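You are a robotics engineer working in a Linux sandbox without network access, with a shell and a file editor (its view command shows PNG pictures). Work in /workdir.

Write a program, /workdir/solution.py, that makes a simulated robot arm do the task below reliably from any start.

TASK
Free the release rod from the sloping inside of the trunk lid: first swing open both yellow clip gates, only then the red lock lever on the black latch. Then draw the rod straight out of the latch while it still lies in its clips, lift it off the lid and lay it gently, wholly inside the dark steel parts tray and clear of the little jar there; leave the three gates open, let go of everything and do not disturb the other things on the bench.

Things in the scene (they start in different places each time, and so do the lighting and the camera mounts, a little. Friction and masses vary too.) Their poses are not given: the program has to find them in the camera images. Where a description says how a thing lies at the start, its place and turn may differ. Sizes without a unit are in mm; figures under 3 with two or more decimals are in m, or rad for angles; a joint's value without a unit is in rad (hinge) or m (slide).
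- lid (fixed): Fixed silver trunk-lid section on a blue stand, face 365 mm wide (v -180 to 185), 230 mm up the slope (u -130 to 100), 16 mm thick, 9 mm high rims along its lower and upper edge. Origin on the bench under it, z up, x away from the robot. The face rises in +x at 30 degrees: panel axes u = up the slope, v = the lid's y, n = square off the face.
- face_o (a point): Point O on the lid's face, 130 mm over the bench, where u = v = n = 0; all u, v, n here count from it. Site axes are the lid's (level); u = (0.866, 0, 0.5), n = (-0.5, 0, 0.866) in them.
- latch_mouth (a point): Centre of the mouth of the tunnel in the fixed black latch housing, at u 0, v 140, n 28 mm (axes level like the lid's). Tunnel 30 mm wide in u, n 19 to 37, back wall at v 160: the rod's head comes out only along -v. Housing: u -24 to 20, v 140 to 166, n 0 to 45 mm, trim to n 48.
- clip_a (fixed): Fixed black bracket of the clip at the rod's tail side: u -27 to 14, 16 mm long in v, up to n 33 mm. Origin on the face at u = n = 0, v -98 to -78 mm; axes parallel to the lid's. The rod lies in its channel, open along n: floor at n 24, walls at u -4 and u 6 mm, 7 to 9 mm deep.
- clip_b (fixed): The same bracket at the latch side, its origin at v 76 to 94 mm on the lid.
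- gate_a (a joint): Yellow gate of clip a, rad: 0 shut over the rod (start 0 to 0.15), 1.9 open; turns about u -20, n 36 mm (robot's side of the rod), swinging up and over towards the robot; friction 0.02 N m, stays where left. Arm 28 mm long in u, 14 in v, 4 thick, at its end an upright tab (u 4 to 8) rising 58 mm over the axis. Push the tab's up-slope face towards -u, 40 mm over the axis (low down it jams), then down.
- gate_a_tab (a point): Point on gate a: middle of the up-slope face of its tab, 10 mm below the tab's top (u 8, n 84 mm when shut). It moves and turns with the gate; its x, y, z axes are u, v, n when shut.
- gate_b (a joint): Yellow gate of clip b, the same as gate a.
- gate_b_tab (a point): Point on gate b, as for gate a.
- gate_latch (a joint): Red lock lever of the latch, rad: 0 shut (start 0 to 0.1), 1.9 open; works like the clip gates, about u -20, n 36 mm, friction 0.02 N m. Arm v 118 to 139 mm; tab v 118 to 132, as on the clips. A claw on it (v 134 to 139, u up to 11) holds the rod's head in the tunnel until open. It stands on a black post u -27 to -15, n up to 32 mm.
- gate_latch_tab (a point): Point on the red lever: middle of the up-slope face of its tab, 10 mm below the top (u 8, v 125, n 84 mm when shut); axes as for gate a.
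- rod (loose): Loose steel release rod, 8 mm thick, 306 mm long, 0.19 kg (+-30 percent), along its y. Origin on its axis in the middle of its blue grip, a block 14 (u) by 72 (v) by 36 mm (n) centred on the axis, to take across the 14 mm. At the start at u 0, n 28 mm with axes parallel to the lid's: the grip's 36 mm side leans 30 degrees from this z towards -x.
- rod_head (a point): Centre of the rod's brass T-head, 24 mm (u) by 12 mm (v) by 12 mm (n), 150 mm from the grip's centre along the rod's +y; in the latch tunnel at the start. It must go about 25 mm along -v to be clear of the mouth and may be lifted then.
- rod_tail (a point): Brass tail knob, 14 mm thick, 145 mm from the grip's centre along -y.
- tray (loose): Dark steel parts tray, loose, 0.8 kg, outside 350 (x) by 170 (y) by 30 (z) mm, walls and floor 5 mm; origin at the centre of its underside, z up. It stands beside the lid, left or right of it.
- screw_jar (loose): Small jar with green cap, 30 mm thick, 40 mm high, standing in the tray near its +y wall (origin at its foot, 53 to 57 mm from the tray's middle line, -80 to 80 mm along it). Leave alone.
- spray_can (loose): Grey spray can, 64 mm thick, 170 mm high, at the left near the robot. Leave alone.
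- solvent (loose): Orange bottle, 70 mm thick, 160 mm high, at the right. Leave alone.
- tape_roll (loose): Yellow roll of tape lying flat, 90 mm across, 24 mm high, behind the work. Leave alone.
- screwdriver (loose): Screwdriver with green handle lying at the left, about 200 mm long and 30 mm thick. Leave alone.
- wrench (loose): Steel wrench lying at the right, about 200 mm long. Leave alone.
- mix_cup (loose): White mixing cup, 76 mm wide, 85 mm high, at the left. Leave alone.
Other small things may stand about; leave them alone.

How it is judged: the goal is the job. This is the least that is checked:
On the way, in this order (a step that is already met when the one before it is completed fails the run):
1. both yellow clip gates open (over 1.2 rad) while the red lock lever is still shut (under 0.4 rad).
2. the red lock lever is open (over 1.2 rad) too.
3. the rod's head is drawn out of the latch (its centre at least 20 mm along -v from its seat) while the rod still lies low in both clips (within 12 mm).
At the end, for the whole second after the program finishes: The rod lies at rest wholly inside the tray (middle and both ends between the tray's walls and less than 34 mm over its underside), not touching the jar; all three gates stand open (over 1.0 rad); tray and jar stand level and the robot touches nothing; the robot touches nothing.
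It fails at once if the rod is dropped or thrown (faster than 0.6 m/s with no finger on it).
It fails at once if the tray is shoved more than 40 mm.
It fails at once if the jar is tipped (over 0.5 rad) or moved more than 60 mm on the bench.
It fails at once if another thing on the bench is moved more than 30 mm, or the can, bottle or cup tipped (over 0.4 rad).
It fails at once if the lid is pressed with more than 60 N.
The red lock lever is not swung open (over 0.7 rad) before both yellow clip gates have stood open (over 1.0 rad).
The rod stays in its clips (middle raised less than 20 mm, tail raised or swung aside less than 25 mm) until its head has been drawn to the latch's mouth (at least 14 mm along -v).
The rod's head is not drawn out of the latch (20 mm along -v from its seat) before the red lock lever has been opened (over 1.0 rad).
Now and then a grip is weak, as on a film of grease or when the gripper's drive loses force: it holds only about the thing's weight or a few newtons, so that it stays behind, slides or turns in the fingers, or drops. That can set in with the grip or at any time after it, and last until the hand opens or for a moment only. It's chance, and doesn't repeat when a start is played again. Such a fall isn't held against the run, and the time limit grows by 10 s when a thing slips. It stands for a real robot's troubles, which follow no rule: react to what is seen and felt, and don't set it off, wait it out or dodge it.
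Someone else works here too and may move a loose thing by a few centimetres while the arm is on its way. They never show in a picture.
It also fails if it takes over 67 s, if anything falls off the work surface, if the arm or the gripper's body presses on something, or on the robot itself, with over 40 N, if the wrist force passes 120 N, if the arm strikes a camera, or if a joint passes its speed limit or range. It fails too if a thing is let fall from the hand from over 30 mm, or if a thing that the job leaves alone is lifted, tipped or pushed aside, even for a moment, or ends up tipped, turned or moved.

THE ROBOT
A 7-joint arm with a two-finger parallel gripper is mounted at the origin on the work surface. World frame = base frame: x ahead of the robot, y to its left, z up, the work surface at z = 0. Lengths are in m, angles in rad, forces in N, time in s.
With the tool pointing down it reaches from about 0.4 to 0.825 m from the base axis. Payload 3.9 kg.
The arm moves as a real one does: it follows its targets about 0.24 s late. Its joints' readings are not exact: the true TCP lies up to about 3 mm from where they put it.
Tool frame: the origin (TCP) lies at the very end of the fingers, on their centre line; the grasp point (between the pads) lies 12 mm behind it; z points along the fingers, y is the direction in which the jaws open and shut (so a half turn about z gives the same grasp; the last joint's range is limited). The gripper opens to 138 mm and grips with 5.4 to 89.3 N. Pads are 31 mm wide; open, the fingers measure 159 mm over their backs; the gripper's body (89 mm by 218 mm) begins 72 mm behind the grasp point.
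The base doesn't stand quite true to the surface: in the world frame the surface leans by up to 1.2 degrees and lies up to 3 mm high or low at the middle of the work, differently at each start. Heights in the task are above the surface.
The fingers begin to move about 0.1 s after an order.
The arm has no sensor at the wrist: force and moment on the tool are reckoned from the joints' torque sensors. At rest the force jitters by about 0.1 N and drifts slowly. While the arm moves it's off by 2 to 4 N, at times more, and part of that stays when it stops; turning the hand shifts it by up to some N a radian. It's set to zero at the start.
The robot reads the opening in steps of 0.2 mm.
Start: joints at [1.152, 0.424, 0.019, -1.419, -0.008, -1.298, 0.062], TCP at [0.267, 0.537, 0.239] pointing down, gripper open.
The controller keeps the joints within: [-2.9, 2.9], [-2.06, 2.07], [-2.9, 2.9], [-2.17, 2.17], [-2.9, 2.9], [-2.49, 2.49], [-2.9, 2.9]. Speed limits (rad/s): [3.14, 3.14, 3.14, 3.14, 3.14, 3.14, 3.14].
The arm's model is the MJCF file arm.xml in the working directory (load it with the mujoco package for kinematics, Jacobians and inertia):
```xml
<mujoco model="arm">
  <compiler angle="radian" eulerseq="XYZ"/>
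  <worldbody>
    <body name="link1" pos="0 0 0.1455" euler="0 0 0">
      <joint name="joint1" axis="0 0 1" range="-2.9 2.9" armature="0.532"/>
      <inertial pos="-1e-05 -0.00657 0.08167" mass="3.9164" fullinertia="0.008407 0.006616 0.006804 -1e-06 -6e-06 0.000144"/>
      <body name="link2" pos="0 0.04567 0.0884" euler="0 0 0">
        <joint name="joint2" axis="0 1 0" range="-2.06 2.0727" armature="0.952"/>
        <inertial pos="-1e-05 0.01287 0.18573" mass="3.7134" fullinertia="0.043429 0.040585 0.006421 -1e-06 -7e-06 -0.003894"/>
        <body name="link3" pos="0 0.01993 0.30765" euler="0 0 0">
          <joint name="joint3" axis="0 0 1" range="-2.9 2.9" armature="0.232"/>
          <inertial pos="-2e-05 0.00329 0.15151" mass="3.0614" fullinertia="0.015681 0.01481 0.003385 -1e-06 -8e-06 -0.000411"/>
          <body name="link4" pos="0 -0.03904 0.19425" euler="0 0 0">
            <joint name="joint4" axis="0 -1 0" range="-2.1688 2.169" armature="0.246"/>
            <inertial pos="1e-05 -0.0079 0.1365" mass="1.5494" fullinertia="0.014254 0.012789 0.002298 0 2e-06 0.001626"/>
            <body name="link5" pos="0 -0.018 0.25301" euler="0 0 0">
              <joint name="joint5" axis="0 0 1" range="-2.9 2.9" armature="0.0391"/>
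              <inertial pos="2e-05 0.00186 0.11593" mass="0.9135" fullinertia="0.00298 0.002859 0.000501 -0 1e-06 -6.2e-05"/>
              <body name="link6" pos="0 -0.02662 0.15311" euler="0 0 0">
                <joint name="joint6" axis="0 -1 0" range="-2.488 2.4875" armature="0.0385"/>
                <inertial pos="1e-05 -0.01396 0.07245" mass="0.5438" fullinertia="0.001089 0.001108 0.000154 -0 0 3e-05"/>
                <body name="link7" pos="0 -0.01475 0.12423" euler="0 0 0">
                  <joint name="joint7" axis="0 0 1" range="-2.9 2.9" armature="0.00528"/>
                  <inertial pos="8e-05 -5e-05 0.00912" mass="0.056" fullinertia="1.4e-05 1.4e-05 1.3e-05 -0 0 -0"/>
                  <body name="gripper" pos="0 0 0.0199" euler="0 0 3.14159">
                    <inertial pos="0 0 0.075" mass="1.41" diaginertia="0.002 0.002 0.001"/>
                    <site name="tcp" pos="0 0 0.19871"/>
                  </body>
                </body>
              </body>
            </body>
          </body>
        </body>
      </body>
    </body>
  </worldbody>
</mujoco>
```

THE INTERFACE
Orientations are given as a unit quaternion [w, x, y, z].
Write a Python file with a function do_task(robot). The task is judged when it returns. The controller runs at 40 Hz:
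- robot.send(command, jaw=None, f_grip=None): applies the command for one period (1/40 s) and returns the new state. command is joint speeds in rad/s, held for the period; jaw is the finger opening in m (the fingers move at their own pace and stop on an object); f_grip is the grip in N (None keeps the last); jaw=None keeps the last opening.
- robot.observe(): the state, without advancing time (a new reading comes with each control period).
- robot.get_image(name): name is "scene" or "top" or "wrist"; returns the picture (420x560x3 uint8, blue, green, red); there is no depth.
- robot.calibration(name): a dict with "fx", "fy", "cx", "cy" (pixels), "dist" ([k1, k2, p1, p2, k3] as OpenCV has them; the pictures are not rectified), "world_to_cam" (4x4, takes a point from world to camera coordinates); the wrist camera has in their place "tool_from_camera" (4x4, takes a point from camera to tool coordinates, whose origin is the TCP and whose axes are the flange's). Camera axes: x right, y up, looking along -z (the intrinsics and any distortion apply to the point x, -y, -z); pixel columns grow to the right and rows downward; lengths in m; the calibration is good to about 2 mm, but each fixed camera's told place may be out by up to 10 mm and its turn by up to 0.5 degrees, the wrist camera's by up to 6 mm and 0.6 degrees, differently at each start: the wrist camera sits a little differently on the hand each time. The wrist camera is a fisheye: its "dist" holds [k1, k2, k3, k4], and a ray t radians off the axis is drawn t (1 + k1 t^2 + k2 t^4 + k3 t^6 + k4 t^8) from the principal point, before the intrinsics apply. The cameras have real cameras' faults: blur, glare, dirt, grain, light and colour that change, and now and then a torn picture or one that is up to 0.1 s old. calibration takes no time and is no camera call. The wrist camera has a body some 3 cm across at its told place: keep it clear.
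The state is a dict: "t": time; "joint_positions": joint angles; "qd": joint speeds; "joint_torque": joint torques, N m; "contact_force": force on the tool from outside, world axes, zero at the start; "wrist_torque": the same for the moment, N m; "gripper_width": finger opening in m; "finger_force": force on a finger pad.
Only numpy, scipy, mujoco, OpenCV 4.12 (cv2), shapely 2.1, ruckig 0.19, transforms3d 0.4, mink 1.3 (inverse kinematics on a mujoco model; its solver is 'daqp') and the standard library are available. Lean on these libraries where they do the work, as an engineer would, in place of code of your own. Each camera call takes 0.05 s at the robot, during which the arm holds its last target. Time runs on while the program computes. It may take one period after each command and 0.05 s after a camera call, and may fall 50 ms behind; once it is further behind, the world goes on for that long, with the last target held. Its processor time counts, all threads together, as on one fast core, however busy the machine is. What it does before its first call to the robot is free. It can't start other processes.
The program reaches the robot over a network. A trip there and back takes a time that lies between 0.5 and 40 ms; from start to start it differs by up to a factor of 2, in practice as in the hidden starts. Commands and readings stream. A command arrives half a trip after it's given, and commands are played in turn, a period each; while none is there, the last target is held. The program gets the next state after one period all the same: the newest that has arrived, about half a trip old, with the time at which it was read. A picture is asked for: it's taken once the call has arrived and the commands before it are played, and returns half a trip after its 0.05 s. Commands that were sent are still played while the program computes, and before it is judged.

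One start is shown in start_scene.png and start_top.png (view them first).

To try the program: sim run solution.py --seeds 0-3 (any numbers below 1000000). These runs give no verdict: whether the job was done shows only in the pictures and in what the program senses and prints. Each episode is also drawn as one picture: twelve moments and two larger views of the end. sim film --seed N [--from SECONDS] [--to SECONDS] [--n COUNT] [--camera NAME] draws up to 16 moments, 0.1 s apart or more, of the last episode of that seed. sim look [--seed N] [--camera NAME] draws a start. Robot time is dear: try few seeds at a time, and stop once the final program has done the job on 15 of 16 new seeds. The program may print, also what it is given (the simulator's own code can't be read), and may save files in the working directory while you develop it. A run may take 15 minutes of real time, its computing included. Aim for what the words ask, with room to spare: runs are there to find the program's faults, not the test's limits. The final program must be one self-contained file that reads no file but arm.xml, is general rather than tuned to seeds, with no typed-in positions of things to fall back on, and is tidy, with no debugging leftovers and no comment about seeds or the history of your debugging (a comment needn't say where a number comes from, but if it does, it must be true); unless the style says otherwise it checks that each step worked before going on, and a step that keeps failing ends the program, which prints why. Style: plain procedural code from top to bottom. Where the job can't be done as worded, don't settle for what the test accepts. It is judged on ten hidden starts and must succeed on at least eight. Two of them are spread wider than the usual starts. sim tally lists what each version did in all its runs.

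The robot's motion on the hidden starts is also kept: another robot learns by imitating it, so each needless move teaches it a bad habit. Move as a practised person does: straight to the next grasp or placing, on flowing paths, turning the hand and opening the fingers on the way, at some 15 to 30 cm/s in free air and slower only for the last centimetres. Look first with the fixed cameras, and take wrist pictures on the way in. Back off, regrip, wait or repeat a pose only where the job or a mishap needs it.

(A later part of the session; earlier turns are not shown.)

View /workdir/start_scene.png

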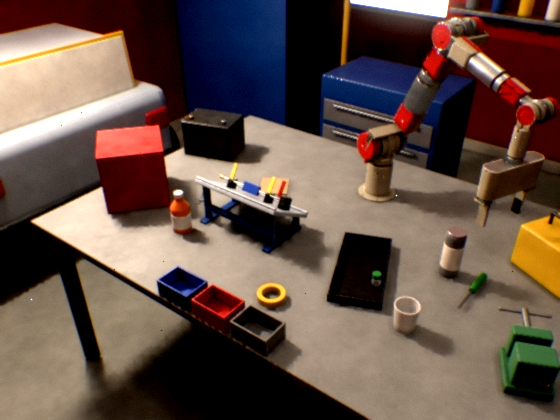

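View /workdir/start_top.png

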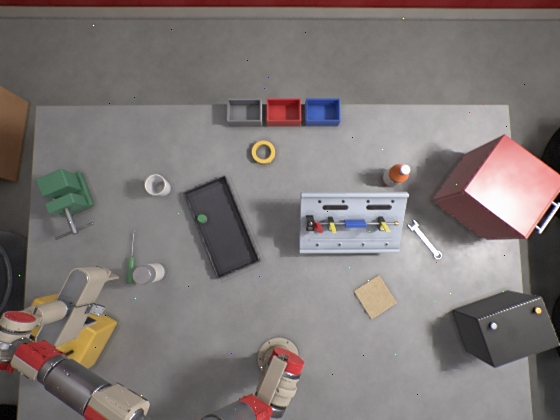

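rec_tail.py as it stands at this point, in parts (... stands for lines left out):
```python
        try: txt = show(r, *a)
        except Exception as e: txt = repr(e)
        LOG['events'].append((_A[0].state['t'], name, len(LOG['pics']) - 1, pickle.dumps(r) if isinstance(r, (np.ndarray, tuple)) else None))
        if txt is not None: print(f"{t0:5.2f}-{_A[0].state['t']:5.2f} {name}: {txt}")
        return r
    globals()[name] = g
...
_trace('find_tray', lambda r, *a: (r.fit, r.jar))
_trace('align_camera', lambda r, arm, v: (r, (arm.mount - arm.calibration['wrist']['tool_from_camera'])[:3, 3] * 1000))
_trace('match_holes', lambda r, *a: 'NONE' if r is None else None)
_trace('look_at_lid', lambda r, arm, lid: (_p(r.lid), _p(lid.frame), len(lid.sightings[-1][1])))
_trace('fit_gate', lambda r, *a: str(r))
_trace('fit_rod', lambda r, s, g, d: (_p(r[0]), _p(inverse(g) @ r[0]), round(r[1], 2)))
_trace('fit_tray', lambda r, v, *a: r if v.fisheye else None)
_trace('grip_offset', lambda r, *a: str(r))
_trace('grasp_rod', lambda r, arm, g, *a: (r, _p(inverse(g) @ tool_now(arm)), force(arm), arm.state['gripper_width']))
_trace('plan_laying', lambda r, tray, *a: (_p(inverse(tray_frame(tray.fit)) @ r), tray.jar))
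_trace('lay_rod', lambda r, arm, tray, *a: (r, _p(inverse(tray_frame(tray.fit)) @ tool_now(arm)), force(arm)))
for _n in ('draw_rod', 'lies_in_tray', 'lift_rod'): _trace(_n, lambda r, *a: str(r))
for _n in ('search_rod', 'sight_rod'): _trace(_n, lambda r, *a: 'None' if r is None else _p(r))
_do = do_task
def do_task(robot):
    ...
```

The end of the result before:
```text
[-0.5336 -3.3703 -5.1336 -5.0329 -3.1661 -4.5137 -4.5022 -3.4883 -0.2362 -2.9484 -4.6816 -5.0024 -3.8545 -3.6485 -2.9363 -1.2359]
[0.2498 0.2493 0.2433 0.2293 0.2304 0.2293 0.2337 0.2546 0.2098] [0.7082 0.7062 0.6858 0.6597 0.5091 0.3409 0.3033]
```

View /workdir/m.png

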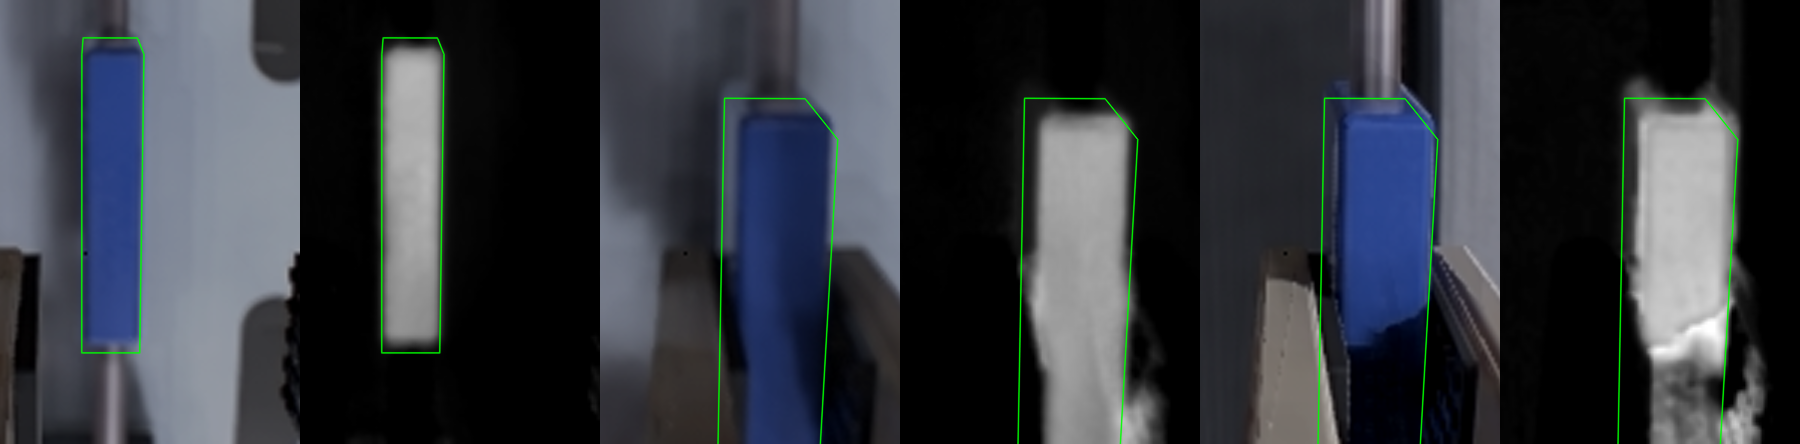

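```bash
cd /workdir; python - <<'E'
s=open('solution.py').read()
def rep(a,b):
    global s
    assert a in s,a
    s=s.replace(a,b)
def between(a,b,new):
    global s
    i=s.index(a); j=s.index(b,i) if b else len(s); s=s[:i]+new+s[j:]
rep("FAST, BRISK, SLOW, CREEP = 0.28, 0.18, 0.08, 0.025\nTURN_SPEED, JOINT_SPEED = 1.0, 1.6","FAST, BRISK, SLOW, CREEP = 0.28, 0.18, 0.07, 0.015\nACCELERATION = 0.5\nTURN_SPEED, JOINT_SPEED = 1.2, 1.6")
rep("GRIP_FORCE = 35.0\nDRAW = 0.028","GRIP_FORCE = 30.0\nDRAW = 0.029")
rep("CARRY_HEIGHT = 0.235\n","CARRY_HEIGHT = 0.235\nSEARCH_HEIGHT = 0.30\n")
rep("ROD_HALF = 0.156\nGRIP_HALF = np.array([.007, .036, .018])\n","ROD_ENDS = np.array([[0, -.152, 0], [0, .156, 0]])\nGRIP_HALF = np.array([.007, .036, .018])\nBLUE_HALF = np.array([.0068, .0345, .0175])   # the grip without its rounded edges\n")
rep("0.09 / DT","0.07 / DT")
rep("goal=tool_pose(q), posture=q,","goal=tool_pose(q), speed=0.0, posture=q,")
rep("jaw=None, grip=GRIP_FORCE, touching=False","jaw=None, touching=False")
rep("f_grip=arm.grip","f_grip=GRIP_FORCE")
rep("/ 0.5) ** 2)","/ 0.35) ** 2)")
between("def go(","def wait(",'''def go(arm, goal, speed, arrive=FAST, posture=None, until=None):
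    """Lead the tool along a line, slowing to arrive; the arm trails and flows into the next line.

    Returns False if it was stopped because until() came true.
    """
    start, first_posture = arm.goal, arm.posture
    angles = Rotation.from_matrix([start[:3, :3], goal[:3, :3]]).as_euler("ZYX")
    turn = (angles[1] - angles[0] + np.pi) % (2 * np.pi) - np.pi
    shift = goal[:3, 3] - start[:3, 3]
    length = left = max(np.linalg.norm(shift), np.abs(turn).max() / TURN_SPEED * speed, 1e-6)
    while left > 0:
        arm.speed = min(speed, arm.speed + 2 * ACCELERATION * DT, np.sqrt(arrive ** 2 + 2 * ACCELERATION * left))
        left = left - arm.speed * DT if left > 1.5 * arm.speed * DT else 0
        share = 1 - left / length
        arm.goal = pose(start[:3, 3] + share * shift)
        arm.goal[:3, :3] = Rotation.from_euler("ZYX", angles[0] + share * turn).as_matrix()
        if posture is not None:
            arm.posture = first_posture + share * (posture - first_posture)
        last = arm.goals[-1]
        q = solve_ik(last, arm.goal, arm.posture)
        if np.linalg.norm(tool_pose(q)[:3, 3] - arm.goal[:3, 3]) > 0.02:
            raise Failed(f"the arm cannot reach {goal[:3, 3].round(3)}")
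        parts = int(np.abs(q - last).max() / (JOINT_SPEED * DT)) + 1
        for part in range(1, parts + 1):
            tick(arm, last + (q - last) * part / parts)
            if until and until():
                halt(arm)
                return False
    return True


''')
rep('''    for _ in range(round(seconds / DT)):
        tick(arm)''','''    arm.speed = 0.0
    for _ in range(round(seconds / DT)):
        tick(arm)''')
between("def halt(","def tool_now",'''def halt(arm):
    """Stop: against something, where the arm is now; in free air, smoothly."""
    if np.linalg.norm(force(arm)) > 4 and np.abs(arm.state["qd"]).max() < 0.6:
        arm.goals.extend([np.array(arm.state["joint_positions"])] * len(WINDOW))
    arm.goal, arm.speed = tool_pose(arm.goals[-1]), 0.0


''')
rep("forces=deque([np.zeros(3)] * 4, 4)","forces=deque([np.zeros(3)] * 3, 3)")
rep("seen = (colour[area] > 0.3) & (clear > 0)","seen = colour[area] & (clear > 0)")
rep("fit_gate(view, view.yellow, (CLIP","fit_gate(view, view.yellow > 0.12, (CLIP")
rep("colour = view.red if index == 2 else view.yellow","colour = view.red > np.maximum(0.15, view.yellow) if index == 2 else view.yellow > 0.12")
rep('''def look_at_tray(arm, tray):
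    """Find tray and jar again in a wrist picture, for they may have been moved."""
    for _ in range(TRIES):
        view = look(arm, "wrist")
        fit, score = fit_tray(view, tray.fit + grid(spread(.056, .008), spread(.056, .008), [0], spread(.2, .05)))
        if score > 0.2:
            jar = apply(tray_frame(fit) @ inverse(tray_frame(tray.fit)), tray.jar)
            caps = [cap for cap in green_caps(view, fit[2]) if np.linalg.norm(cap - jar) < 0.08]
            tray.fit, tray.jar = fit, min(caps, key=lambda cap: np.linalg.norm(cap - jar), default=jar)
            return view
''','''def follow_tray(view, tray):
    """Find tray and jar again in a wrist picture, for they may have been moved."""
    fit, score = fit_tray(view, tray.fit + grid(spread(.064, .008), spread(.064, .008), [0], spread(.2, .05)))
    if score < 0.2:
        return False
    jar = apply(tray_frame(fit) @ inverse(tray_frame(tray.fit)), tray.jar)
    caps = [cap for cap in green_caps(view, fit[2]) if np.linalg.norm(cap - jar) < 0.08]
    tray.fit, tray.jar = fit, min(caps, key=lambda cap: np.linalg.norm(cap - jar), default=jar)
    return True


def look_at_tray(arm, tray):
    for _ in range(TRIES):
        view = look(arm, "wrist")
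        if follow_tray(view, tray):
            return view
''')
between("def tall_things","# ---------------------------------------------------------------- finding the rod",'''def find_bottle(view):
    """Footprints of orange things: the bottle may stand within reach of the gripper's body."""
    return [shapely.Point(on_plane(view, patch.mean(axis=0), 0.11)[0, :2]).buffer(BOTTLE_RADIUS + .005)
            for patch in blobs((view.red > 0.25) & (view.yellow > 0.12), 60, 900)]


''')
between("def blue_patches",None,'''def blue_patches(view):
    return blobs(view.blue > 0.3, 200, 12000)


def outline(patch):
    return (patch @ COMPASS).max(axis=0)


def fit_rod(sightings, rod, doubt):
    """Rod pose from (view, outline of the grip) pairs, and the misfit in pixels.

    doubt says how far the guess may be out along and about each of its axes.
    """
    def errors(x):
        T = rod @ pose(x[:3], x[3:])
        misses = [outline(project(view, CUBE * BLUE_HALF, T)) - seen for view, seen in sightings]
        return np.concatenate([*misses, 2 * x / doubt])
    fit = least_squares(errors, np.zeros(6), loss="soft_l1", x_scale=doubt, max_nfev=15, ftol=1e-3)
    return rod @ pose(fit.x[:3], fit.x[3:]), np.abs(fit.fun[:-6]).mean()


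def sight_rod(view, guesses, doubt, sightings=()):
    """The rod's pose if the picture shows its grip about as one of the guesses has it."""
    expected = project(view, CUBE * BLUE_HALF, guesses[0])
    distance = lambda patch: np.linalg.norm(patch.mean(axis=0) - expected.mean(axis=0))
    patch = min(blue_patches(view), key=distance, default=None)
    if patch is None or distance(patch) > 0.7 * np.ptp(expected, axis=0).max():
        return None
    fits = [fit_rod([*sightings, (view, outline(patch))], guess, np.array(doubt)) for guess in guesses]
    rod, misfit = min(fits, key=lambda fit: fit[1])
    return rod if misfit < 3 else None


def triangulate_rod(views):
    """The rod's pose and its sightings from two wrist pictures, wherever it has come to lie."""
    best_misfit, best = 3.0, (None, [])
    heights = np.arange(0, 0.22, 0.004)
    for patches in itertools.product(*map(blue_patches, views)):
        rays = [np.linspace(*(on_plane(view, patch.mean(axis=0), z)[0] for z in heights[[0, -1]]), len(heights))
                for view, patch in zip(views, patches)]
        gaps = np.linalg.norm(rays[0] - rays[1], axis=1)
        middle = rays[0][gaps.argmin()]
        points = on_plane(views[0], patches[0][::3], middle[2])[:, :2]
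        variances, axes = np.linalg.eigh(np.cov(points.T))
        if gaps.min() > 0.015 or not 0.045 < np.sqrt(12 * variances[1]) < 0.095:
            continue
        sightings = [(view, outline(patch)) for view, patch in zip(views, patches)]
        for roll in np.radians([0, 45, 90, 135]):
            guess = pose(middle, (0, 0, np.arctan2(-axes[0, 1], axes[1, 1]))) @ pose(rotvec=(0, roll, 0))
            rod, misfit = fit_rod(sightings, guess, np.array([.03, .03, .03, .5, .5, .5]))
            if misfit < best_misfit:
                best_misfit, best = misfit, (rod, sightings)
    return best


def grip_offset(view, hold):
    """How far the held grip's middle lies from the fingers along the tool's x; None if unseen."""
    top = apply(inverse(hold), CUBE * GRIP_HALF)[:, 2].min()
    between_fingers = project(view, [0, 0, top], view.tool)
    for patch in blue_patches(view):
        if np.linalg.norm(patch - between_fingers, axis=1).min() < 90:
            points = on_plane(view, patch, top, view.tool)
            along = points[np.abs(points[:, 1]) < 0.005, 0]
            if len(along) > 200:
                return np.percentile(along, 99) - BLUE_HALF[1]
    return None


def lies_in_tray(rod, tray):
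    inside = inverse(tray_frame(tray.fit)) @ rod
    ends = apply(inside, ROD_ENDS)
    to_jar = shapely.LineString(apply(rod, ROD_ENDS)[:, :2]).distance(shapely.Point(tray.jar[:2]))
    return (np.all(np.abs(ends[:, :2]) < TRAY_HALF - TRAY_WALL) and inside[2, 3] < 0.04
            and to_jar > JAR_RADIUS + 0.012)


# ---------------------------------------------------------------- the gates

def over_gate(lid, index, u, n, aside=0.0):
    """Tool pose at a gate; at clip b the fingers keep a little away from the red lever."""
    v = lid.gates[index] - (0.002 if index == 1 else 0) + aside
    return lid.frame @ hand_over(u, v, n, GATE_TILT)


def come_to_gate(arm, lid, index):
    go(arm, over_gate(lid, index, .034, .130), BRISK, arrive=SLOW)
    go(arm, over_gate(lid, index, .030, .108), SLOW)


def swing_gate(arm, lid, index):
    """Reach in behind the tab, follow it round its hinge with the shut fingertips, and leave."""
    free = force(arm)
    jammed = lambda: np.linalg.norm(force(arm) - free) > 15
    path = [(.026, .084)]
    for angle in np.linspace(0, 1.85, 9):
        out = 0.028 + FINGER_THICKNESS * abs(np.cos(angle + GATE_TILT))
        path.append(apply(pose(HINGE, (0, -angle, 0)), [out, 0, 0.040])[::2])
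    if all(go(arm, over_gate(lid, index, u, n), 0.10, until=jammed) for u, n in path):
        wait(arm, 0.1, until=jammed)
        go(arm, over_gate(lid, index, -.048, .095), BRISK)
    else:
        go(arm, backed_off(arm.goal, .04), BRISK)


def open_gates(arm, lid):
    """Open clip a, clip b and then the red lever; each is seen open before the next is touched.

    Ends above the rod's grip and returns the picture taken there.
    """
    arm.jaw = 0.0
    hover, grasp = over_gate(lid, 0, .040, .150), lid.frame @ pose((0, 0, ROD_N)) @ EDGE_HOLD
    posture = choose_posture(arm, [hover, over_gate(lid, 0, -.065, .055), over_gate(lid, 2, -.065, .055), grasp])
    go(arm, hover, FAST, arrive=SLOW, posture=posture)
    go(arm, over_gate(lid, 0, .033, .122), SLOW)
    place_clip(look_at_lid(arm, lid, align=True), lid, 0)

    for index, name in enumerate(("clip gate a", "clip gate b", "the red lever")):
        for attempt in range(TRIES):
            if attempt:
                arm.jaw = 0.0
                go(arm, raised(arm.goal, .02 * lid.frame[:3, 2]), BRISK)
                come_to_gate(arm, lid, index)
                look_at_lid(arm, lid)
            swing_gate(arm, lid, index)
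            if index == 0:
                go(arm, over_gate(lid, 0, .012, .125, aside=.025), BRISK)
                go(arm, over_gate(lid, 0, .024, .128, aside=.070), 0.13)
            elif index == 1:
                go(arm, over_gate(lid, 1, -.015, .120), BRISK)
                come_to_gate(arm, lid, 2)
            else:
                come_to_rod(arm, lid.frame @ pose((0, 0, ROD_N)), EDGE_HOLD)
            view = look_at_lid(arm, lid, steady=index > 0)
            if gate_is_open(view, lid, index):
                break
        else:
            raise Failed(f"{name} does not open")
        if index == 0:
            place_clip(view, lid, 1)
            come_to_gate(arm, lid, 1)
    return view


# ---------------------------------------------------------------- the rod

# A hold is the tool's pose in the rod's frame. This one takes the grip across its 14 mm.
EDGE_HOLD = hand_over(0, 0, -.011)


def half_sizes(hold):
    """Half the grip's size along the tool's axes."""
    return np.abs(hold[:3, :3].T) @ GRIP_HALF


def hold_for(rod):
    """The hold on the side of the grip that faces up, with the wrist well within its range."""
    heading = np.arctan2(rod[1, 3], rod[0, 3]) + 0.8
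    holds = [pose(rotvec=(0, side * np.pi / 2, 0)) @ pose(rotvec=(0, 0, flip))
             @ hand_over(0, 0, -.004 if side % 2 else -.011) for side in range(4) for flip in (0, np.pi)]
    return max(holds, key=lambda hold: (rod @ hold)[:2, 0] @ [np.cos(heading), np.sin(heading)]
               - 100 * (rod @ hold)[2, 2])


def holding(arm):
    return arm.state["gripper_width"] > 0.006


def come_to_rod(arm, rod, hold, posture=None):
    arm.jaw = 2 * half_sizes(hold)[1] + 0.028
    go(arm, backed_off(rod @ hold, .105), BRISK, arrive=SLOW, posture=posture)
    go(arm, backed_off(rod @ hold, .075), SLOW)


def give_way(arm, free, axes):
    """A small step of the goal along some axes that eases the force on the tool."""
    push = (force(arm) - free) @ axes
    return axes @ (np.sign(push) * np.clip(np.abs(push) - 3, 0, 15) * 1e-5)


def shut_fingers(arm):
    """Grip, giving way sideways to centre on the rod. Returns the force felt before gripping."""
    free, arm.jaw, arm.touching = force(arm), 0.0, True
    for _ in range(12):
        go(arm, raised(arm.goal, give_way(arm, free, arm.goal[:3, 1:2])), SLOW)
    return free


def reach_for_rod(arm, rod, hold):
    """Put the open fingers round the grip. Returns False if something is in the way."""
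    grasp = rod @ hold
    blocked = pressed(arm, -grasp[:3, 2], 8)
    if (go(arm, backed_off(grasp, .025), 0.12, until=blocked) and go(arm, grasp, 0.05, until=blocked)
            and wait(arm, 0.3, until=blocked)):
        return True
    short = (grasp[:3, 3] - tool_now(arm)[:3, 3]) @ grasp[:3, 2]
    go(arm, backed_off(arm.goal, .003), SLOW)
    wait(arm, 0.4)
    return short < half_sizes(hold)[2] - 0.002


def open_fingers(arm, hold):
    arm.jaw = 2 * half_sizes(hold)[1] + 0.016
    wait(arm, 0.25)
    arm.touching = False


def draw_rod(arm, lid):
    """Grip the rod in its clips and draw it along -v, gripping anew if it stays behind."""
    u, v, n = lid.frame[:3, :3].T
    tool_v = lambda: (tool_now(arm)[:3, 3] - lid.frame[:3, 3]) @ v
    for _ in range(TRIES):
        free = shut_fingers(arm)
        if not holding(arm):
            raise Failed("the fingers miss the rod's grip")
        # The grip is eased off the clips' floors, and the goal creeps on to take up the joints' play.
        distance = tool_v() + DRAW
        steps = int(max(distance, 0) / (0.06 * DT)) + 1
        for step in range(steps + 45):
            if step >= steps and (tool_v() < .003 - DRAW or (force(arm) - free) @ v > 25):
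                break
            shift = (.001 * n - distance * v) / steps if step < steps else -CREEP * DT * v * (step > steps + 12)
            go(arm, raised(arm.goal, shift + give_way(arm, free, np.c_[u, n])), SLOW)
        slid = look_at_grip(arm, EDGE_HOLD)
        if tool_v() + slid < -0.021:
            return
        open_fingers(arm, EDGE_HOLD)
        go(arm, raised(tool_now(arm), slid * v), SLOW)
        wait(arm, 0.4)
    raise Failed("the rod does not come out of the latch")


def look_at_grip(arm, hold):
    for _ in range(TRIES):
        slid = grip_offset(look(arm, "wrist"), hold)
        if slid is not None:
            return slid
        wait(arm, 0.1)
    raise Failed("the wrist camera does not show the grip between the fingers")


def lift_rod(arm):
    """Lift the rod squarely off its seat and up to carrying height. Returns False if it is lost."""
    free = force(arm)
    snagged = lambda: np.linalg.norm(force(arm) - free) > 35
    if not go(arm, backed_off(arm.goal, .012), 0.05, until=snagged):
        raise Failed("the rod is caught and cannot be lifted")
    arm.touching = False
    return go(arm, at_height(arm.goal, CARRY_HEIGHT), BRISK, until=lambda: not holding(arm))


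def plan_laying(tray, tall, hold, slid):
    """Tool pose that lays the rod along the tray with most room to jar, walls and tall things."""
    frame = tray_frame(tray.fit)
    half, depth = half_sizes(hold), -inverse(hold)[2, 3]
    tall = shapely.transform(tall, lambda p: apply(inverse(frame), np.c_[p, 0 * p[:, 0]])[:, :2])
    jar = shapely.Point(apply(inverse(frame), tray.jar)[:2])
    x = -slid - ROD_ENDS[:, 1].mean() * hold[1, 0]
    y, roll = grid(spread(.055, .005), spread(.4, .05)).T
    body = np.array([side * BODY_HALF[1] * np.cos(roll) - (behind - depth) * np.sin(roll)
                     for side in (-1, 1) for behind in BODY_BEHIND_TCP])
    fingers = half[1] + 0.008 + FINGER_THICKNESS + 0.02 * np.abs(roll)
    room = np.min([
        shapely.distance(shapely.box(x - BODY_HALF[0], y + body.min(axis=0),
                                     x + BODY_HALF[0], y + body.max(axis=0)), tall),
        shapely.distance(shapely.box(x - .016, y - fingers, x + .016, y + fingers), jar) - JAR_RADIUS,
        shapely.distance(shapely.box(-TRAY_HALF[0], y - .015, TRAY_HALF[0], y + .015), jar) - JAR_RADIUS,
        TRAY_HALF[1] - TRAY_WALL - np.abs(y) - fingers], axis=0)
    best = np.argmax(np.minimum(room, 0.016) + 0.05 * np.minimum(room, 0.035) - 0.015 * np.abs(roll))
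    if room[best] < 0.002:
        raise Failed("there is no room for the hand at the tray")
    y, roll = y[best], roll[best]
    height = TRAY_WALL + half[2] * np.cos(roll) + half[1] * abs(np.sin(roll))
    return frame @ pose((x, y, height), (roll, 0, 0)) @ pose((0, 0, -depth), (np.pi, 0, 0))


def lay_rod(arm, tray, tall, hold):
    """Carry the rod to the tray and set it down. Returns where it lies, or None if it is lost."""
    lost = lambda: not holding(arm)
    laying = plan_laying(tray, tall, hold, 0.0)
    above = at_height(laying, CARRY_HEIGHT)
    if not (go(arm, above, FAST, arrive=0.05, posture=choose_posture(arm, [above, laying]), until=lost)
            and go(arm, raised(above, (0, 0, -.04)), SLOW, until=lost)):
        return None
    slid = grip_offset(look_at_tray(arm, tray), hold) or 0.0
    laying = plan_laying(tray, tall, hold, slid)
    landed = pressed(arm, (0, 0, 1), 6)
    stop = lambda: lost() or landed()
    for height, speed in ((.08, BRISK), (.045, 0.14), (.009, SLOW), (-.012, CREEP)):
        arm.touching = speed == CREEP
        if not go(arm, raised(laying, (0, 0, height)), speed, until=stop):
            break
    else:
        wait(arm, 0.4, until=stop)
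    return None if lost() else tool_now(arm) @ pose((slid, 0, 0)) @ inverse(hold)


def check_laid(arm, tray, laid, hold):
    """Let go, draw back and see how the rod lies. Returns its pose, or None if it is not there."""
    open_fingers(arm, hold)
    go(arm, backed_off(arm.goal, .03), 0.12)
    go(arm, raised(arm.goal, (0, 0, .14)), FAST, arrive=0.05)
    wait(arm, 0.4)
    toppled = raised(laid @ pose(rotvec=(0, np.pi / 2, 0)), (0, 0, -.008))
    for _ in range(TRIES):
        rod = sight_rod(look_at_tray(arm, tray), [laid, toppled], (.02, .02, .005, .1, .3, .1))
        if rod is not None:
            return rod
    return None


def search_rod(arm, lid, tray):
    """Look for a fallen rod from two places above where it fell, then above lid and tray."""
    arm.jaw, arm.touching = 0.1, False
    heading = np.arctan2(arm.goal[1, 0], arm.goal[0, 0])
    go(arm, at_height(arm.goal, max(arm.goal[2, 3], CARRY_HEIGHT)), BRISK)
    for place in (arm.goal[:2, 3], lid.frame[:2, 3], tray.fit[:2], lid.frame[:2, 3] - (.12, 0)):
        centre = pose((*place, SEARCH_HEIGHT), (0, 0, heading)) @ pose(rotvec=(np.pi, 0, 0))
        views = []
        for side in (.055, -.055):
            go(arm, centre @ pose((0, side, 0)), FAST, arrive=0.03)
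            wait(arm, 0.5)
            views.append(look(arm, "wrist"))
        rod, sightings = triangulate_rod(views)
        if rod is not None:
            if np.linalg.norm(rod[:2, 3] - tray.fit[:2]) < 0.12:
                follow_tray(views[1], tray)
            return rod, sightings
    raise Failed("the rod has fallen and cannot be found")


def take_rod_again(arm, rod, sightings):
    """Grip a rod that lies about where rod says. Returns its pose and the hold, or None."""
    hold = hold_for(rod)
    come_to_rod(arm, rod, hold, choose_posture(arm, [backed_off(rod @ hold, .1), rod @ hold]))
    wait(arm, 0.3)
    rod = sight_rod(look(arm, "wrist"), [rod], (.015, .03, .008, .1, .2, .1), sightings)
    if rod is None:
        return None
    if reach_for_rod(arm, rod, hold):
        shut_fingers(arm)
        if holding(arm):
            return rod, hold
        open_fingers(arm, hold)
    go(arm, backed_off(arm.goal, .05), BRISK)
    return None


# ---------------------------------------------------------------- the job

def run(arm):
    for _ in range(TRIES):
        view = look(arm, "top")
        lid, tray = find_lid(view), find_tray(view)
        if lid and tray:
            break
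    else:
        raise Failed("the top camera does not show the lid and the tray")
    bottles = find_bottle(view)

    view = open_gates(arm, lid)
    tall = shapely.union_all([shapely.Polygon(apply(lid.frame, LID_CORNERS)[:, :2]), *bottles])

    for _ in range(TRIES):
        rod = sight_rod(view, [view.lid @ pose((0, 0, ROD_N))], (.002, .01, .001, .002, .02, .002))
        if rod is not None:
            break
        view = look_at_lid(arm, lid)
    else:
        raise Failed("the rod is not seen in its clips")
    if not reach_for_rod(arm, rod, EDGE_HOLD):
        raise Failed("something is in the way of the fingers at the rod")
    draw_rod(arm, lid)
    taken = tool_now(arm) @ inverse(EDGE_HOLD), EDGE_HOLD

    for _ in range(TRIES + 2):
        rod, sightings = None, []
        if taken:
            seat, hold = taken
            if not lift_rod(arm):
                rod = seat
            elif (laid := lay_rod(arm, tray, tall, hold)) is not None:
                rod = check_laid(arm, tray, laid, hold)
        if rod is None:
            rod, sightings = search_rod(arm, lid, tray)
        if lies_in_tray(rod, tray):
            return
        print("The rod is not in the tray yet; taking it again.")
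        taken = take_rod_again(arm, rod, sightings)
    raise Failed("the rod keeps getting away")


def do_task(robot):
    arm = connect(robot)
    try:
        run(arm)
        print("The gates were seen open and the rod lies in the tray.")
    except Failed as reason:
        wait(arm)
        print(f"Stopped: {reason}.")
''')
rep('''def hand_over(''','''def at_height(T, z):
    return raised(T, (0, 0, z - T[2, 3]))


def backed_off(tool, distance):
    return tool @ pose((0, 0, -distance))


def hand_over(''')
open('solution.py','w').write(s)
r=open('rec_tail.py').read()
r=r.replace("_trace('grasp_rod', lambda r, arm, g, *a: (r, _p(inverse(g) @ tool_now(arm)), force(arm), arm.state['gripper_width']))","_trace('reach_for_rod', lambda r, arm, g, h: (r, _p(inverse(g @ h) @ tool_now(arm))))\n_trace('shut_fingers', lambda r, arm: (force(arm) - r, arm.state['gripper_width']))\n_trace('draw_rod', lambda r, arm, lid: (_p(inverse(lid.frame) @ tool_now(arm)), force(arm)))")
r=r.replace("('draw_rod', 'lies_in_tray'","('lies_in_tray'").replace("for _n in ('search_rod', 'sight_rod'): _trace(_n, lambda r, *a: 'None' if r is None else _p(r))","_trace('search_rod', lambda r, *a: _p(r[0]))\n_trace('check_laid', lambda r, arm, tray, *a: _p(inverse(tray_frame(tray.fit)) @ r))")
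r=r.replace("tray, *a: (r, _p(inverse","tray, *a: (r is not None, _p(inverse").replace("(_p(r.lid), _p(lid.frame), len(lid.sightings[-1][1]))","(_p(r.lid), len(lid.sightings[-1][1]))")
r=r.replace("if txt is not None: print(f\"{t0:5.2f}-{_A[0].state['t']:5.2f} {name}: {txt}\")","if txt is not None: print(f\"{t0:5.2f}-{_A[0].state['t']:5.2f} {name}: {txt}\".replace('array', '').replace('np.float64', '').replace('  ', ' '))")
open('rec_tail.py','w').write(r)
E
cat solution.py rec_tail.py > dev.py; sim run dev.py --seeds 0,1,45,11
```

```text
seed 0: ran (13.04 s, 0.08 s of it while the program computed)
  peaks (forces smoothed over 0.04 s; joint_speed as a share of its limit): {'wrist_N': 3.45, 'joint_speed': 0.27}
  printed:
     0.06- 0.06 find_lid: (([ 555.6, -279.9, 130. ,  -8. , -30. ,  0. ]), ([-0.08 , 0.076, 0.125]))
     0.06- 0.06 find_tray: (([ 0.6702, 0.1435, 0.  , -0.335 ]), ([0.6609, 0.2042, 0.037 ]))
     4.18- 4.18 align_camera: (True, ([ 1., -1., 0.]))
     4.12- 4.23 look_at_lid: (([ 544.9, -283.8, 130.9,  -8. , -29.4,  0.3]), 7)
     4.23- 4.23 fit_gate: [-0.08 0. ]
     6.81- 6.91 look_at_lid: (([ 545.8, -283. , 133.1,  -8.1, -29.5,  0.2]), 7)
     6.91- 6.91 fit_gate: [-0.083 1.7 ]
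     6.91- 6.91 fit_gate: [0.076 0.15 ]
    10.53-10.53 match_holes: NONE
    10.69-10.69 match_holes: NONE
    10.86-10.86 match_holes: NONE
    11.03-11.03 match_holes: NONE
    Stopped: the wrist camera cannot make out the lid.
    data/r_98797.pkl
seed 1: ran (42.67 s, 0.26 s of it while the program computed)
  peaks (forces smoothed over 0.04 s; joint_speed as a share of its limit): {'wrist_N': 38.01, 'joint_speed': 0.45}
  printed:
     0.07- 0.07 find_lid: (([520.2, 86. , 130. ,  9.2, -30. ,  0. ]), ([-0.084, 0.086, 0.125]))
     0.07- 0.07 find_tray: (([ 0.6576, -0.2626, 0.  , 0.071 ]), ([ 0.6024, -0.2154, 0.037 ]))
     3.04- 3.04 align_camera: (True, ([0.5, 4. , 0. ]))
     2.97- 3.09 look_at_lid: (([518. , 66.7, 131. ,  8.4, -28.4, -0.6]), 7)
     3.09- 3.09 fit_gate: [-0.082 0.  ]
     5.67- 5.78 look_at_lid: (([519.5, 69.4, 134.3,  8.3, -28.6, -0.7]), 7)
     5.78- 5.78 fit_gate: [-0.082 1.5 ]
     5.78- 5.78 fit_gate: [0.09 0. ]
     9.38- 9.50 look_at_lid: (([523.5, 73.5, 138.4,  8.7, -29.5, -0.3]), 4)
     9.50- 9.50 fit_gate: [0.09 1.7 ]
    12.53-12.65 look_at_lid: (([519. , 65.8, 132.5,  8.2, -29.3, -0.6]), 5)
    12.65-12.65 fit_gate: [0.125 1.8 ]
    12.65-12.65 fit_rod: (([506.9, 60.6, 155.9,  8.2, -29.4, -0.6]), ([ 0.4, -3.7, -1.4, 0. , -0.1, -0. ]), (2.09))
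    12.65-13.85 reach_for_rod: (True, ([-0.1, 0.2, -6.6, -0.1, 0.1, -0.1]))
    13.85-14.15 shut_fingers: (([-0.9766, -0.0924, 3.2391]), 0.01392)
    15.15-15.15 grip_offset: 0.006967483811598146
    15.97-16.27 shut_fingers: (([0.3815, 1.0901, 3.1678]), 0.01392)
    16.88-16.88 grip_offset: 0.0026654964538111725
    13.85-16.88 draw_rod: (([ 0.3, -28.2, 21.2, 90. , -0.7, 178.5]), ([-1.2628, 4.2229, 5.026 ]))
    16.88-17.57 lift_rod: True
    17.57-17.57 plan_laying: (([ -2., -5., 12.,  0.,  0., 180.]), ([ 0.6024, -0.2154, 0.037 ]))
    19.78-19.78 fit_tray: (([ 0.6558, -0.2774, -0.0112, 0.071 ]), (0.5759100420721646))
    19.78-19.78 grip_offset: 0.0026757701232797207
    19.78-19.78 plan_laying: (([ -4.7,  5. , 12. ,  0. ,  0. , 180. ]), ([ 0.6048, -0.2276, 0.0258]))
    17.57-21.56 lay_rod: (True, ([ -4.1,  5.7,  26.7,  0.1,  -0. , -180. ]), ([-2.0963, 1.715 , 5.5453]))
    23.28-23.28 fit_tray: (([ 0.7  , -0.2774, -0.0208, 0.065 ]), (0.6093034744262695))
    23.28-23.28 fit_rod: (([ 650.4, -271.5,  23.7, -86.4,  0.2,  -2.2]), ([-0.5, -3.6, -2.8, -0.5, 0.2, -2.2]), (0.38))
    23.28-23.28 fit_rod: (([ 639.3, -273.5, -23.4, -75.4,  87.4,  10.3]), ([ 41.9, -14.8,  0.7,  0.5, -2.6, -0.1]), (4.38))
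    21.56-23.28 check_laid: [-49.1  9.1 44.5 -90.1  0.2 -2.2]
    23.28-23.28 lies_in_tray: False
    The rod is not in the tray yet; taking it again.
    24.63-24.63 fit_rod: (([ 647.9, -272.4,  13.2, -86.5,  0.1,  -3.8]), ([ 0.7, -2.1, -10.6, -0.1, -0.1, -1.6]), (0.25))
    24.63-25.98 reach_for_rod: (True, ([ 0.3, -0.9, -5.8, -0.1, -0. , 0. ]))
    25.98-26.28 shut_fingers: (([-1.5662, 0.666 , -1.3394]), 0.01392)
    26.28-27.81 lift_rod: True
    27.81-27.81 plan_laying: (([ -2., -5., 12.,  0.,  0., 180.]), ([ 0.5991, -0.2244, 0.0162]))
    28.81-28.81 fit_tray: (([ 0.7012, -0.2774, -0.028 , 0.074 ]), (0.42318712431808997))
    28.81-28.81 grip_offset: 0.00397333739411275
    28.81-28.81 plan_laying: (([ -6., -5., 12.,  0.,  0., 180.]), ([ 0.6016, -0.2263, 0.009 ]))
    27.81-30.61 lay_rod: (True, ([ -4.9, -4.5, 31.7,  0.1, -0.1, 179.9]), ([-3.993 , 1.3256, 4.0642]))
    32.33-32.33 fit_tray: (([ 0.655 , -0.2792, -0.02 , 0.074 ]), (0.5826329421997071))
    32.33-32.33 fit_rod: (([ 695.3, -282.5,  15.5, -86.6,  1. ,  1.4]), ([ 0.1, -5.3, 0.7, -1. , 1.1, 1.3]), (0.25))
    32.33-32.33 fit_rod: (([ 685.9, -284.3, -25.1, -79.1,  87.3,  6.3]), ([ 31.8, -14.9,  1.1,  0.2, -2.6, -0.2]), (4.54))
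    30.61-32.33 check_laid: [ 40.  -6.2 35.5 -90.8  1.  1.4]
    32.33-32.33 lies_in_tray: False
    The rod is not in the tray yet; taking it again.
    33.64-33.64 fit_rod: (([ 696. , -281.4,  14.5, -86.7,  2.2,  1.6]), ([-1. , 0.7, -1. , -0.1, 1.3, 0.2]), (0.53))
    33.64-34.92 reach_for_rod: (True, ([-0.8, 1.6, -5.6, 0.2, 0. , 0. ]))
    34.92-35.22 shut_fingers: (([-1.1092, 0.2004, 1.2516]), 0.01392)
    35.22-36.72 lift_rod: True
    36.72-36.72 plan_laying: (([ -2., 10., 12.,  0.,  0., 180.]), ([ 0.5997, -0.2233, 0.017 ]))
    37.69-37.69 fit_tray: (([ 0.655 , -0.2792, -0.0224, 0.074 ]), (0.6478168487548828))
    37.69-37.69 grip_offset: 0.005228544044765977
    37.69-37.69 plan_laying: (([ -7.2,  5. , 12. ,  0. ,  0. , 180. ]), ([ 0.5988, -0.226 , 0.0146]))
    36.72-39.54 lay_rod: (True, ([ -7.2,  4.8,  26.5,  -0. ,  0. , -180. ]), ([-3.5097, 1.0961, 5.5317]))
    41.27-41.27 fit_tray: (([ 0.655 , -0.2792, -0.0144, 0.068 ]), (0.6734762191772461))
    41.27-41.27 fit_rod: (([ 647.4, -275.3,  17.6, -86.4,  0.5,  1.9]), ([ 0.3, -5.2, 2.5, -0.6, 0.5, 1.9]), (0.37))
    41.27-41.27 fit_rod: (([ 637.8, -277.5, -24.2, -72.5,  86.9,  13.2]), ([ 31.3, -15. ,  1.8,  0.8, -3.1, -0.2]), (4.51))
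    39.54-41.27 check_laid: [ -7.3  4.5 32. -90.3  0.5  1.9]
    41.27-41.27 lies_in_tray: True
    The gates were seen open and the rod lies in the tray.
    data/r_92477.pkl
seed 45: ran (18.88 s, 0.14 s of it while the program computed)
  peaks (forces smoothed over 0.04 s; joint_speed as a share of its limit): {'wrist_N': 15.43, 'joint_speed': 0.34}
  printed:
     0.07- 0.07 find_lid: (([ 559.7, -134.2, 130. ,  6.9, -30. ,  0. ]), ([-0.086, 0.084, 0.125]))
     0.07- 0.07 find_tray: (([0.5869, 0.1712, 0.  , 0.086 ]), ([0.6081, 0.2262, 0.037 ]))
     3.86- 3.86 align_camera: (True, ([0. , 0.5, 0. ]))
     3.78- 3.91 look_at_lid: (([ 547. , -132.9, 130.7,  5.6, -29.2,  0. ]), 6)
     3.91- 3.91 fit_gate: [-0.084 0.15 ]
     6.46- 6.56 look_at_lid: (([ 547.2, -130.6, 133.3,  5.6, -29.7,  -0.1]), 6)
     6.56- 6.56 fit_gate: [-0.087 1.8 ]
     6.56- 6.56 fit_gate: [0.084 0.15 ]
    10.16-10.28 look_at_lid: (([ 548.1, -129.2, 132.6,  5.8, -29.8,  -0.2]), 3)
    10.28-10.28 fit_gate: [0.084 1.8 ]
    13.28-13.41 look_at_lid: (([ 546.6, -132.9, 131.7,  5.6, -30.4,  -0.4]), 5)
    13.41-13.41 fit_gate: [0.125 1.8 ]
    13.41-13.41 fit_rod: (([ 534.1, -133.8, 155.3,  5.6, -30.9,  -0.5]), ([ 1.1, 0.1, -1.3, 0. , -0.5, -0. ]), (2.41))
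    13.41-14.61 reach_for_rod: (True, ([ 1.1, -0.2, -5.1, -0.1, 0.1, 0.1]))
    14.61-14.91 shut_fingers: (([-0.3985, 0.3238, 0.8663]), 0.01392)
    16.31-16.31 grip_offset: None
    16.49-16.49 grip_offset: None
    16.68-16.68 grip_offset: None
    16.86-16.86 grip_offset: None
    Stopped: the wrist camera does not show the grip between the fingers.
    data/r_57111.pkl
seed 11: ran (34.24 s, 0.22 s of it while the program computed)
  peaks (forces smoothed over 0.04 s; joint_speed as a share of its limit): {'wrist_N': 53.57, 'joint_speed': 0.46}
  printed:
     0.07- 0.07 find_lid: (([ 579.6, -231.8, 130. ,  -6.9, -30. ,  -0. ]), ([-0.09 , 0.078, 0.125]))
     0.07- 0.07 find_tray: (([ 0.4543, 0.1259, 0.  , -0.491 ]), ([0.5262, 0.1501, 0.037 ]))
     4.11- 4.11 align_camera: (True, ([ 2. , -1.5, 0. ]))
     4.03- 4.16 look_at_lid: (([ 586.9, -238.2, 126.8,  -7.6, -30.3,  -0.4]), 6)
     4.16- 4.16 fit_gate: [-0.09 0. ]
     6.81- 6.91 look_at_lid: (([ 589.6, -235.4, 129.8,  -7. , -30.5,  -0.5]), 6)
     6.91- 6.91 fit_gate: [-0.09 1.8 ]
     6.91- 6.91 fit_gate: [0.08 0. ]
    10.51-10.64 look_at_lid: (([ 589.1, -236.2, 128. ,  -7.7, -30. ,  -0.2]), 3)
    10.64-10.64 fit_gate: [0.08 1.8 ]
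    13.62-13.74 look_at_lid: (([ 589.7, -240.4, 128.9,  -7.7, -30.6,  -0.1]), 5)
    13.74-13.74 fit_gate: [0.125 1.8 ]
    13.74-13.74 fit_rod: (([ 575.6, -239.4, 152.1,  -7.7, -30.8,  -0.1]), ([-0.3, -0.9, -0.8, -0. , -0.2, -0. ]), (1.89))
    13.74-14.97 reach_for_rod: (True, ([ 3.2, -2.7, -4.4, -0.2, 0.2, 0.3]))
    14.97-15.27 shut_fingers: (([-2.001 , 1.7785, 2.4168]), 0.01392)
    16.22-16.22 grip_offset: 0.00590042199687852
    14.97-16.22 draw_rod: (([ 0.8, -31.1, 16.7, 90.4, -0.3, 179.8]), ([-2.4397, 1.6861, -3.6656]))
    16.22-16.94 lift_rod: True
    16.94-16.94 plan_laying: (([ -2., -15., 12.,  0.,  0., 180.]), ([0.5262, 0.1501, 0.037 ]))
    19.98-19.98 fit_tray: (([ 0.4591, 0.1271, -0.0112, -0.473 ]), (0.4658475603376116))
    19.98-19.98 grip_offset: 0.008081916259411341
    19.98-19.98 plan_laying: (([-10.1, -15. , 12. ,  0. ,  0. , 180. ]), ([0.532 , 0.1512, 0.0258]))
    16.94-22.12 lay_rod: (True, ([-10.4, -15.5, 16.7,  0.1,  0. , 179.9]), ([-2.6428, 1.2177, 7.26 ]))
    23.85-23.85 fit_tray: (([ 0.5041, 0.1031, -0.0224, -0.473 ]), (0.6307036659934304))
    23.85-23.85 fit_rod: (([ 445.6, 114.7,  17.2, -118.1,  0.5,  1.4]), ([ 1.7, -4. , 0.8, -1.1, 0.5, 1.5]), (0.34))
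    23.85-23.85 fit_rod: (([ 437.2, 117.8, -21.8, -107.2,  86.6,  9.6]), ([ 30.3, -13. ,  2.8,  0.6, -3.3, -0.3]), (4.41))
    22.12-23.85 check_laid: [-57.3 -16.3 39.6 -91.  0.5  1.4]
    23.85-23.85 lies_in_tray: False
    The rod is not in the tray yet; taking it again.
    25.20-25.20 fit_rod: (([ 445.1, 115.9,  14.1, -118.4,  0.8,  0.7]), ([-0.8, -1.1, -3.1, -0.3, 0.3, -0.7]), (0.53))
    25.20-26.50 reach_for_rod: (True, ([-0.4, -0.3, -5.4, -0. , -0. , 0. ]))
    26.50-26.80 shut_fingers: (([ 0.1412, -1.601 , 2.2834]), 0.01392)
    26.80-28.30 lift_rod: True
    28.30-28.30 plan_laying: (([ -2., -5., 12.,  0.,  0., 180.]), ([0.5362, 0.1562, 0.0146]))
    29.33-29.33 fit_tray: (([ 0.4683, 0.1211, -0.0296, -0.458 ]), (0.5448474517235389))
    29.33-29.33 grip_offset: 0.005894741135600727
    29.33-29.33 plan_laying: (([ -7.9, -15. , 12. ,  0. ,  0. , 180. ]), ([0.5349, 0.1586, 0.0074]))
    28.30-31.13 lay_rod: (True, ([ -7.9, -15.1, 33.2, -0.1,  0.1, 179.9]), ([-2.9794, 2.6669, 7.6547]))
    32.86-32.86 fit_tray: (([ 0.4635, 0.1241, -0.0232, -0.473 ]), (0.626827946415654))
    32.86-32.86 fit_rod: (([ 457.5, 111.7,  16. , -117.8,  1. ,  1.5]), ([-2. , -3.5, 1.4, -1.5, 1. , 1.6]), (0.32))
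    32.86-32.86 fit_rod: (([447.3, 113.9, -27.9, -98.7, 87.6, 16.4]), ([ 34.5, -13.6,  0.6,  0.8, -2.2, -1.3]), (4.25))
    31.13-32.86 check_laid: [ 0.3 -13.7 39.2 -90.7  1.  1.5]
    32.86-32.86 lies_in_tray: True
    The gates were seen open and the rod lies in the tray.
    data/r_73965.pkl
seed 0 drawn, picture: /workdir/pics/film_11_0.png
seed 1 drawn, picture: /workdir/pics/film_11_1.png
seed 11 drawn, picture: /workdir/pics/film_11_11.png
seed 45 drawn, picture: /workdir/pics/film_11_45.png
4 run
```

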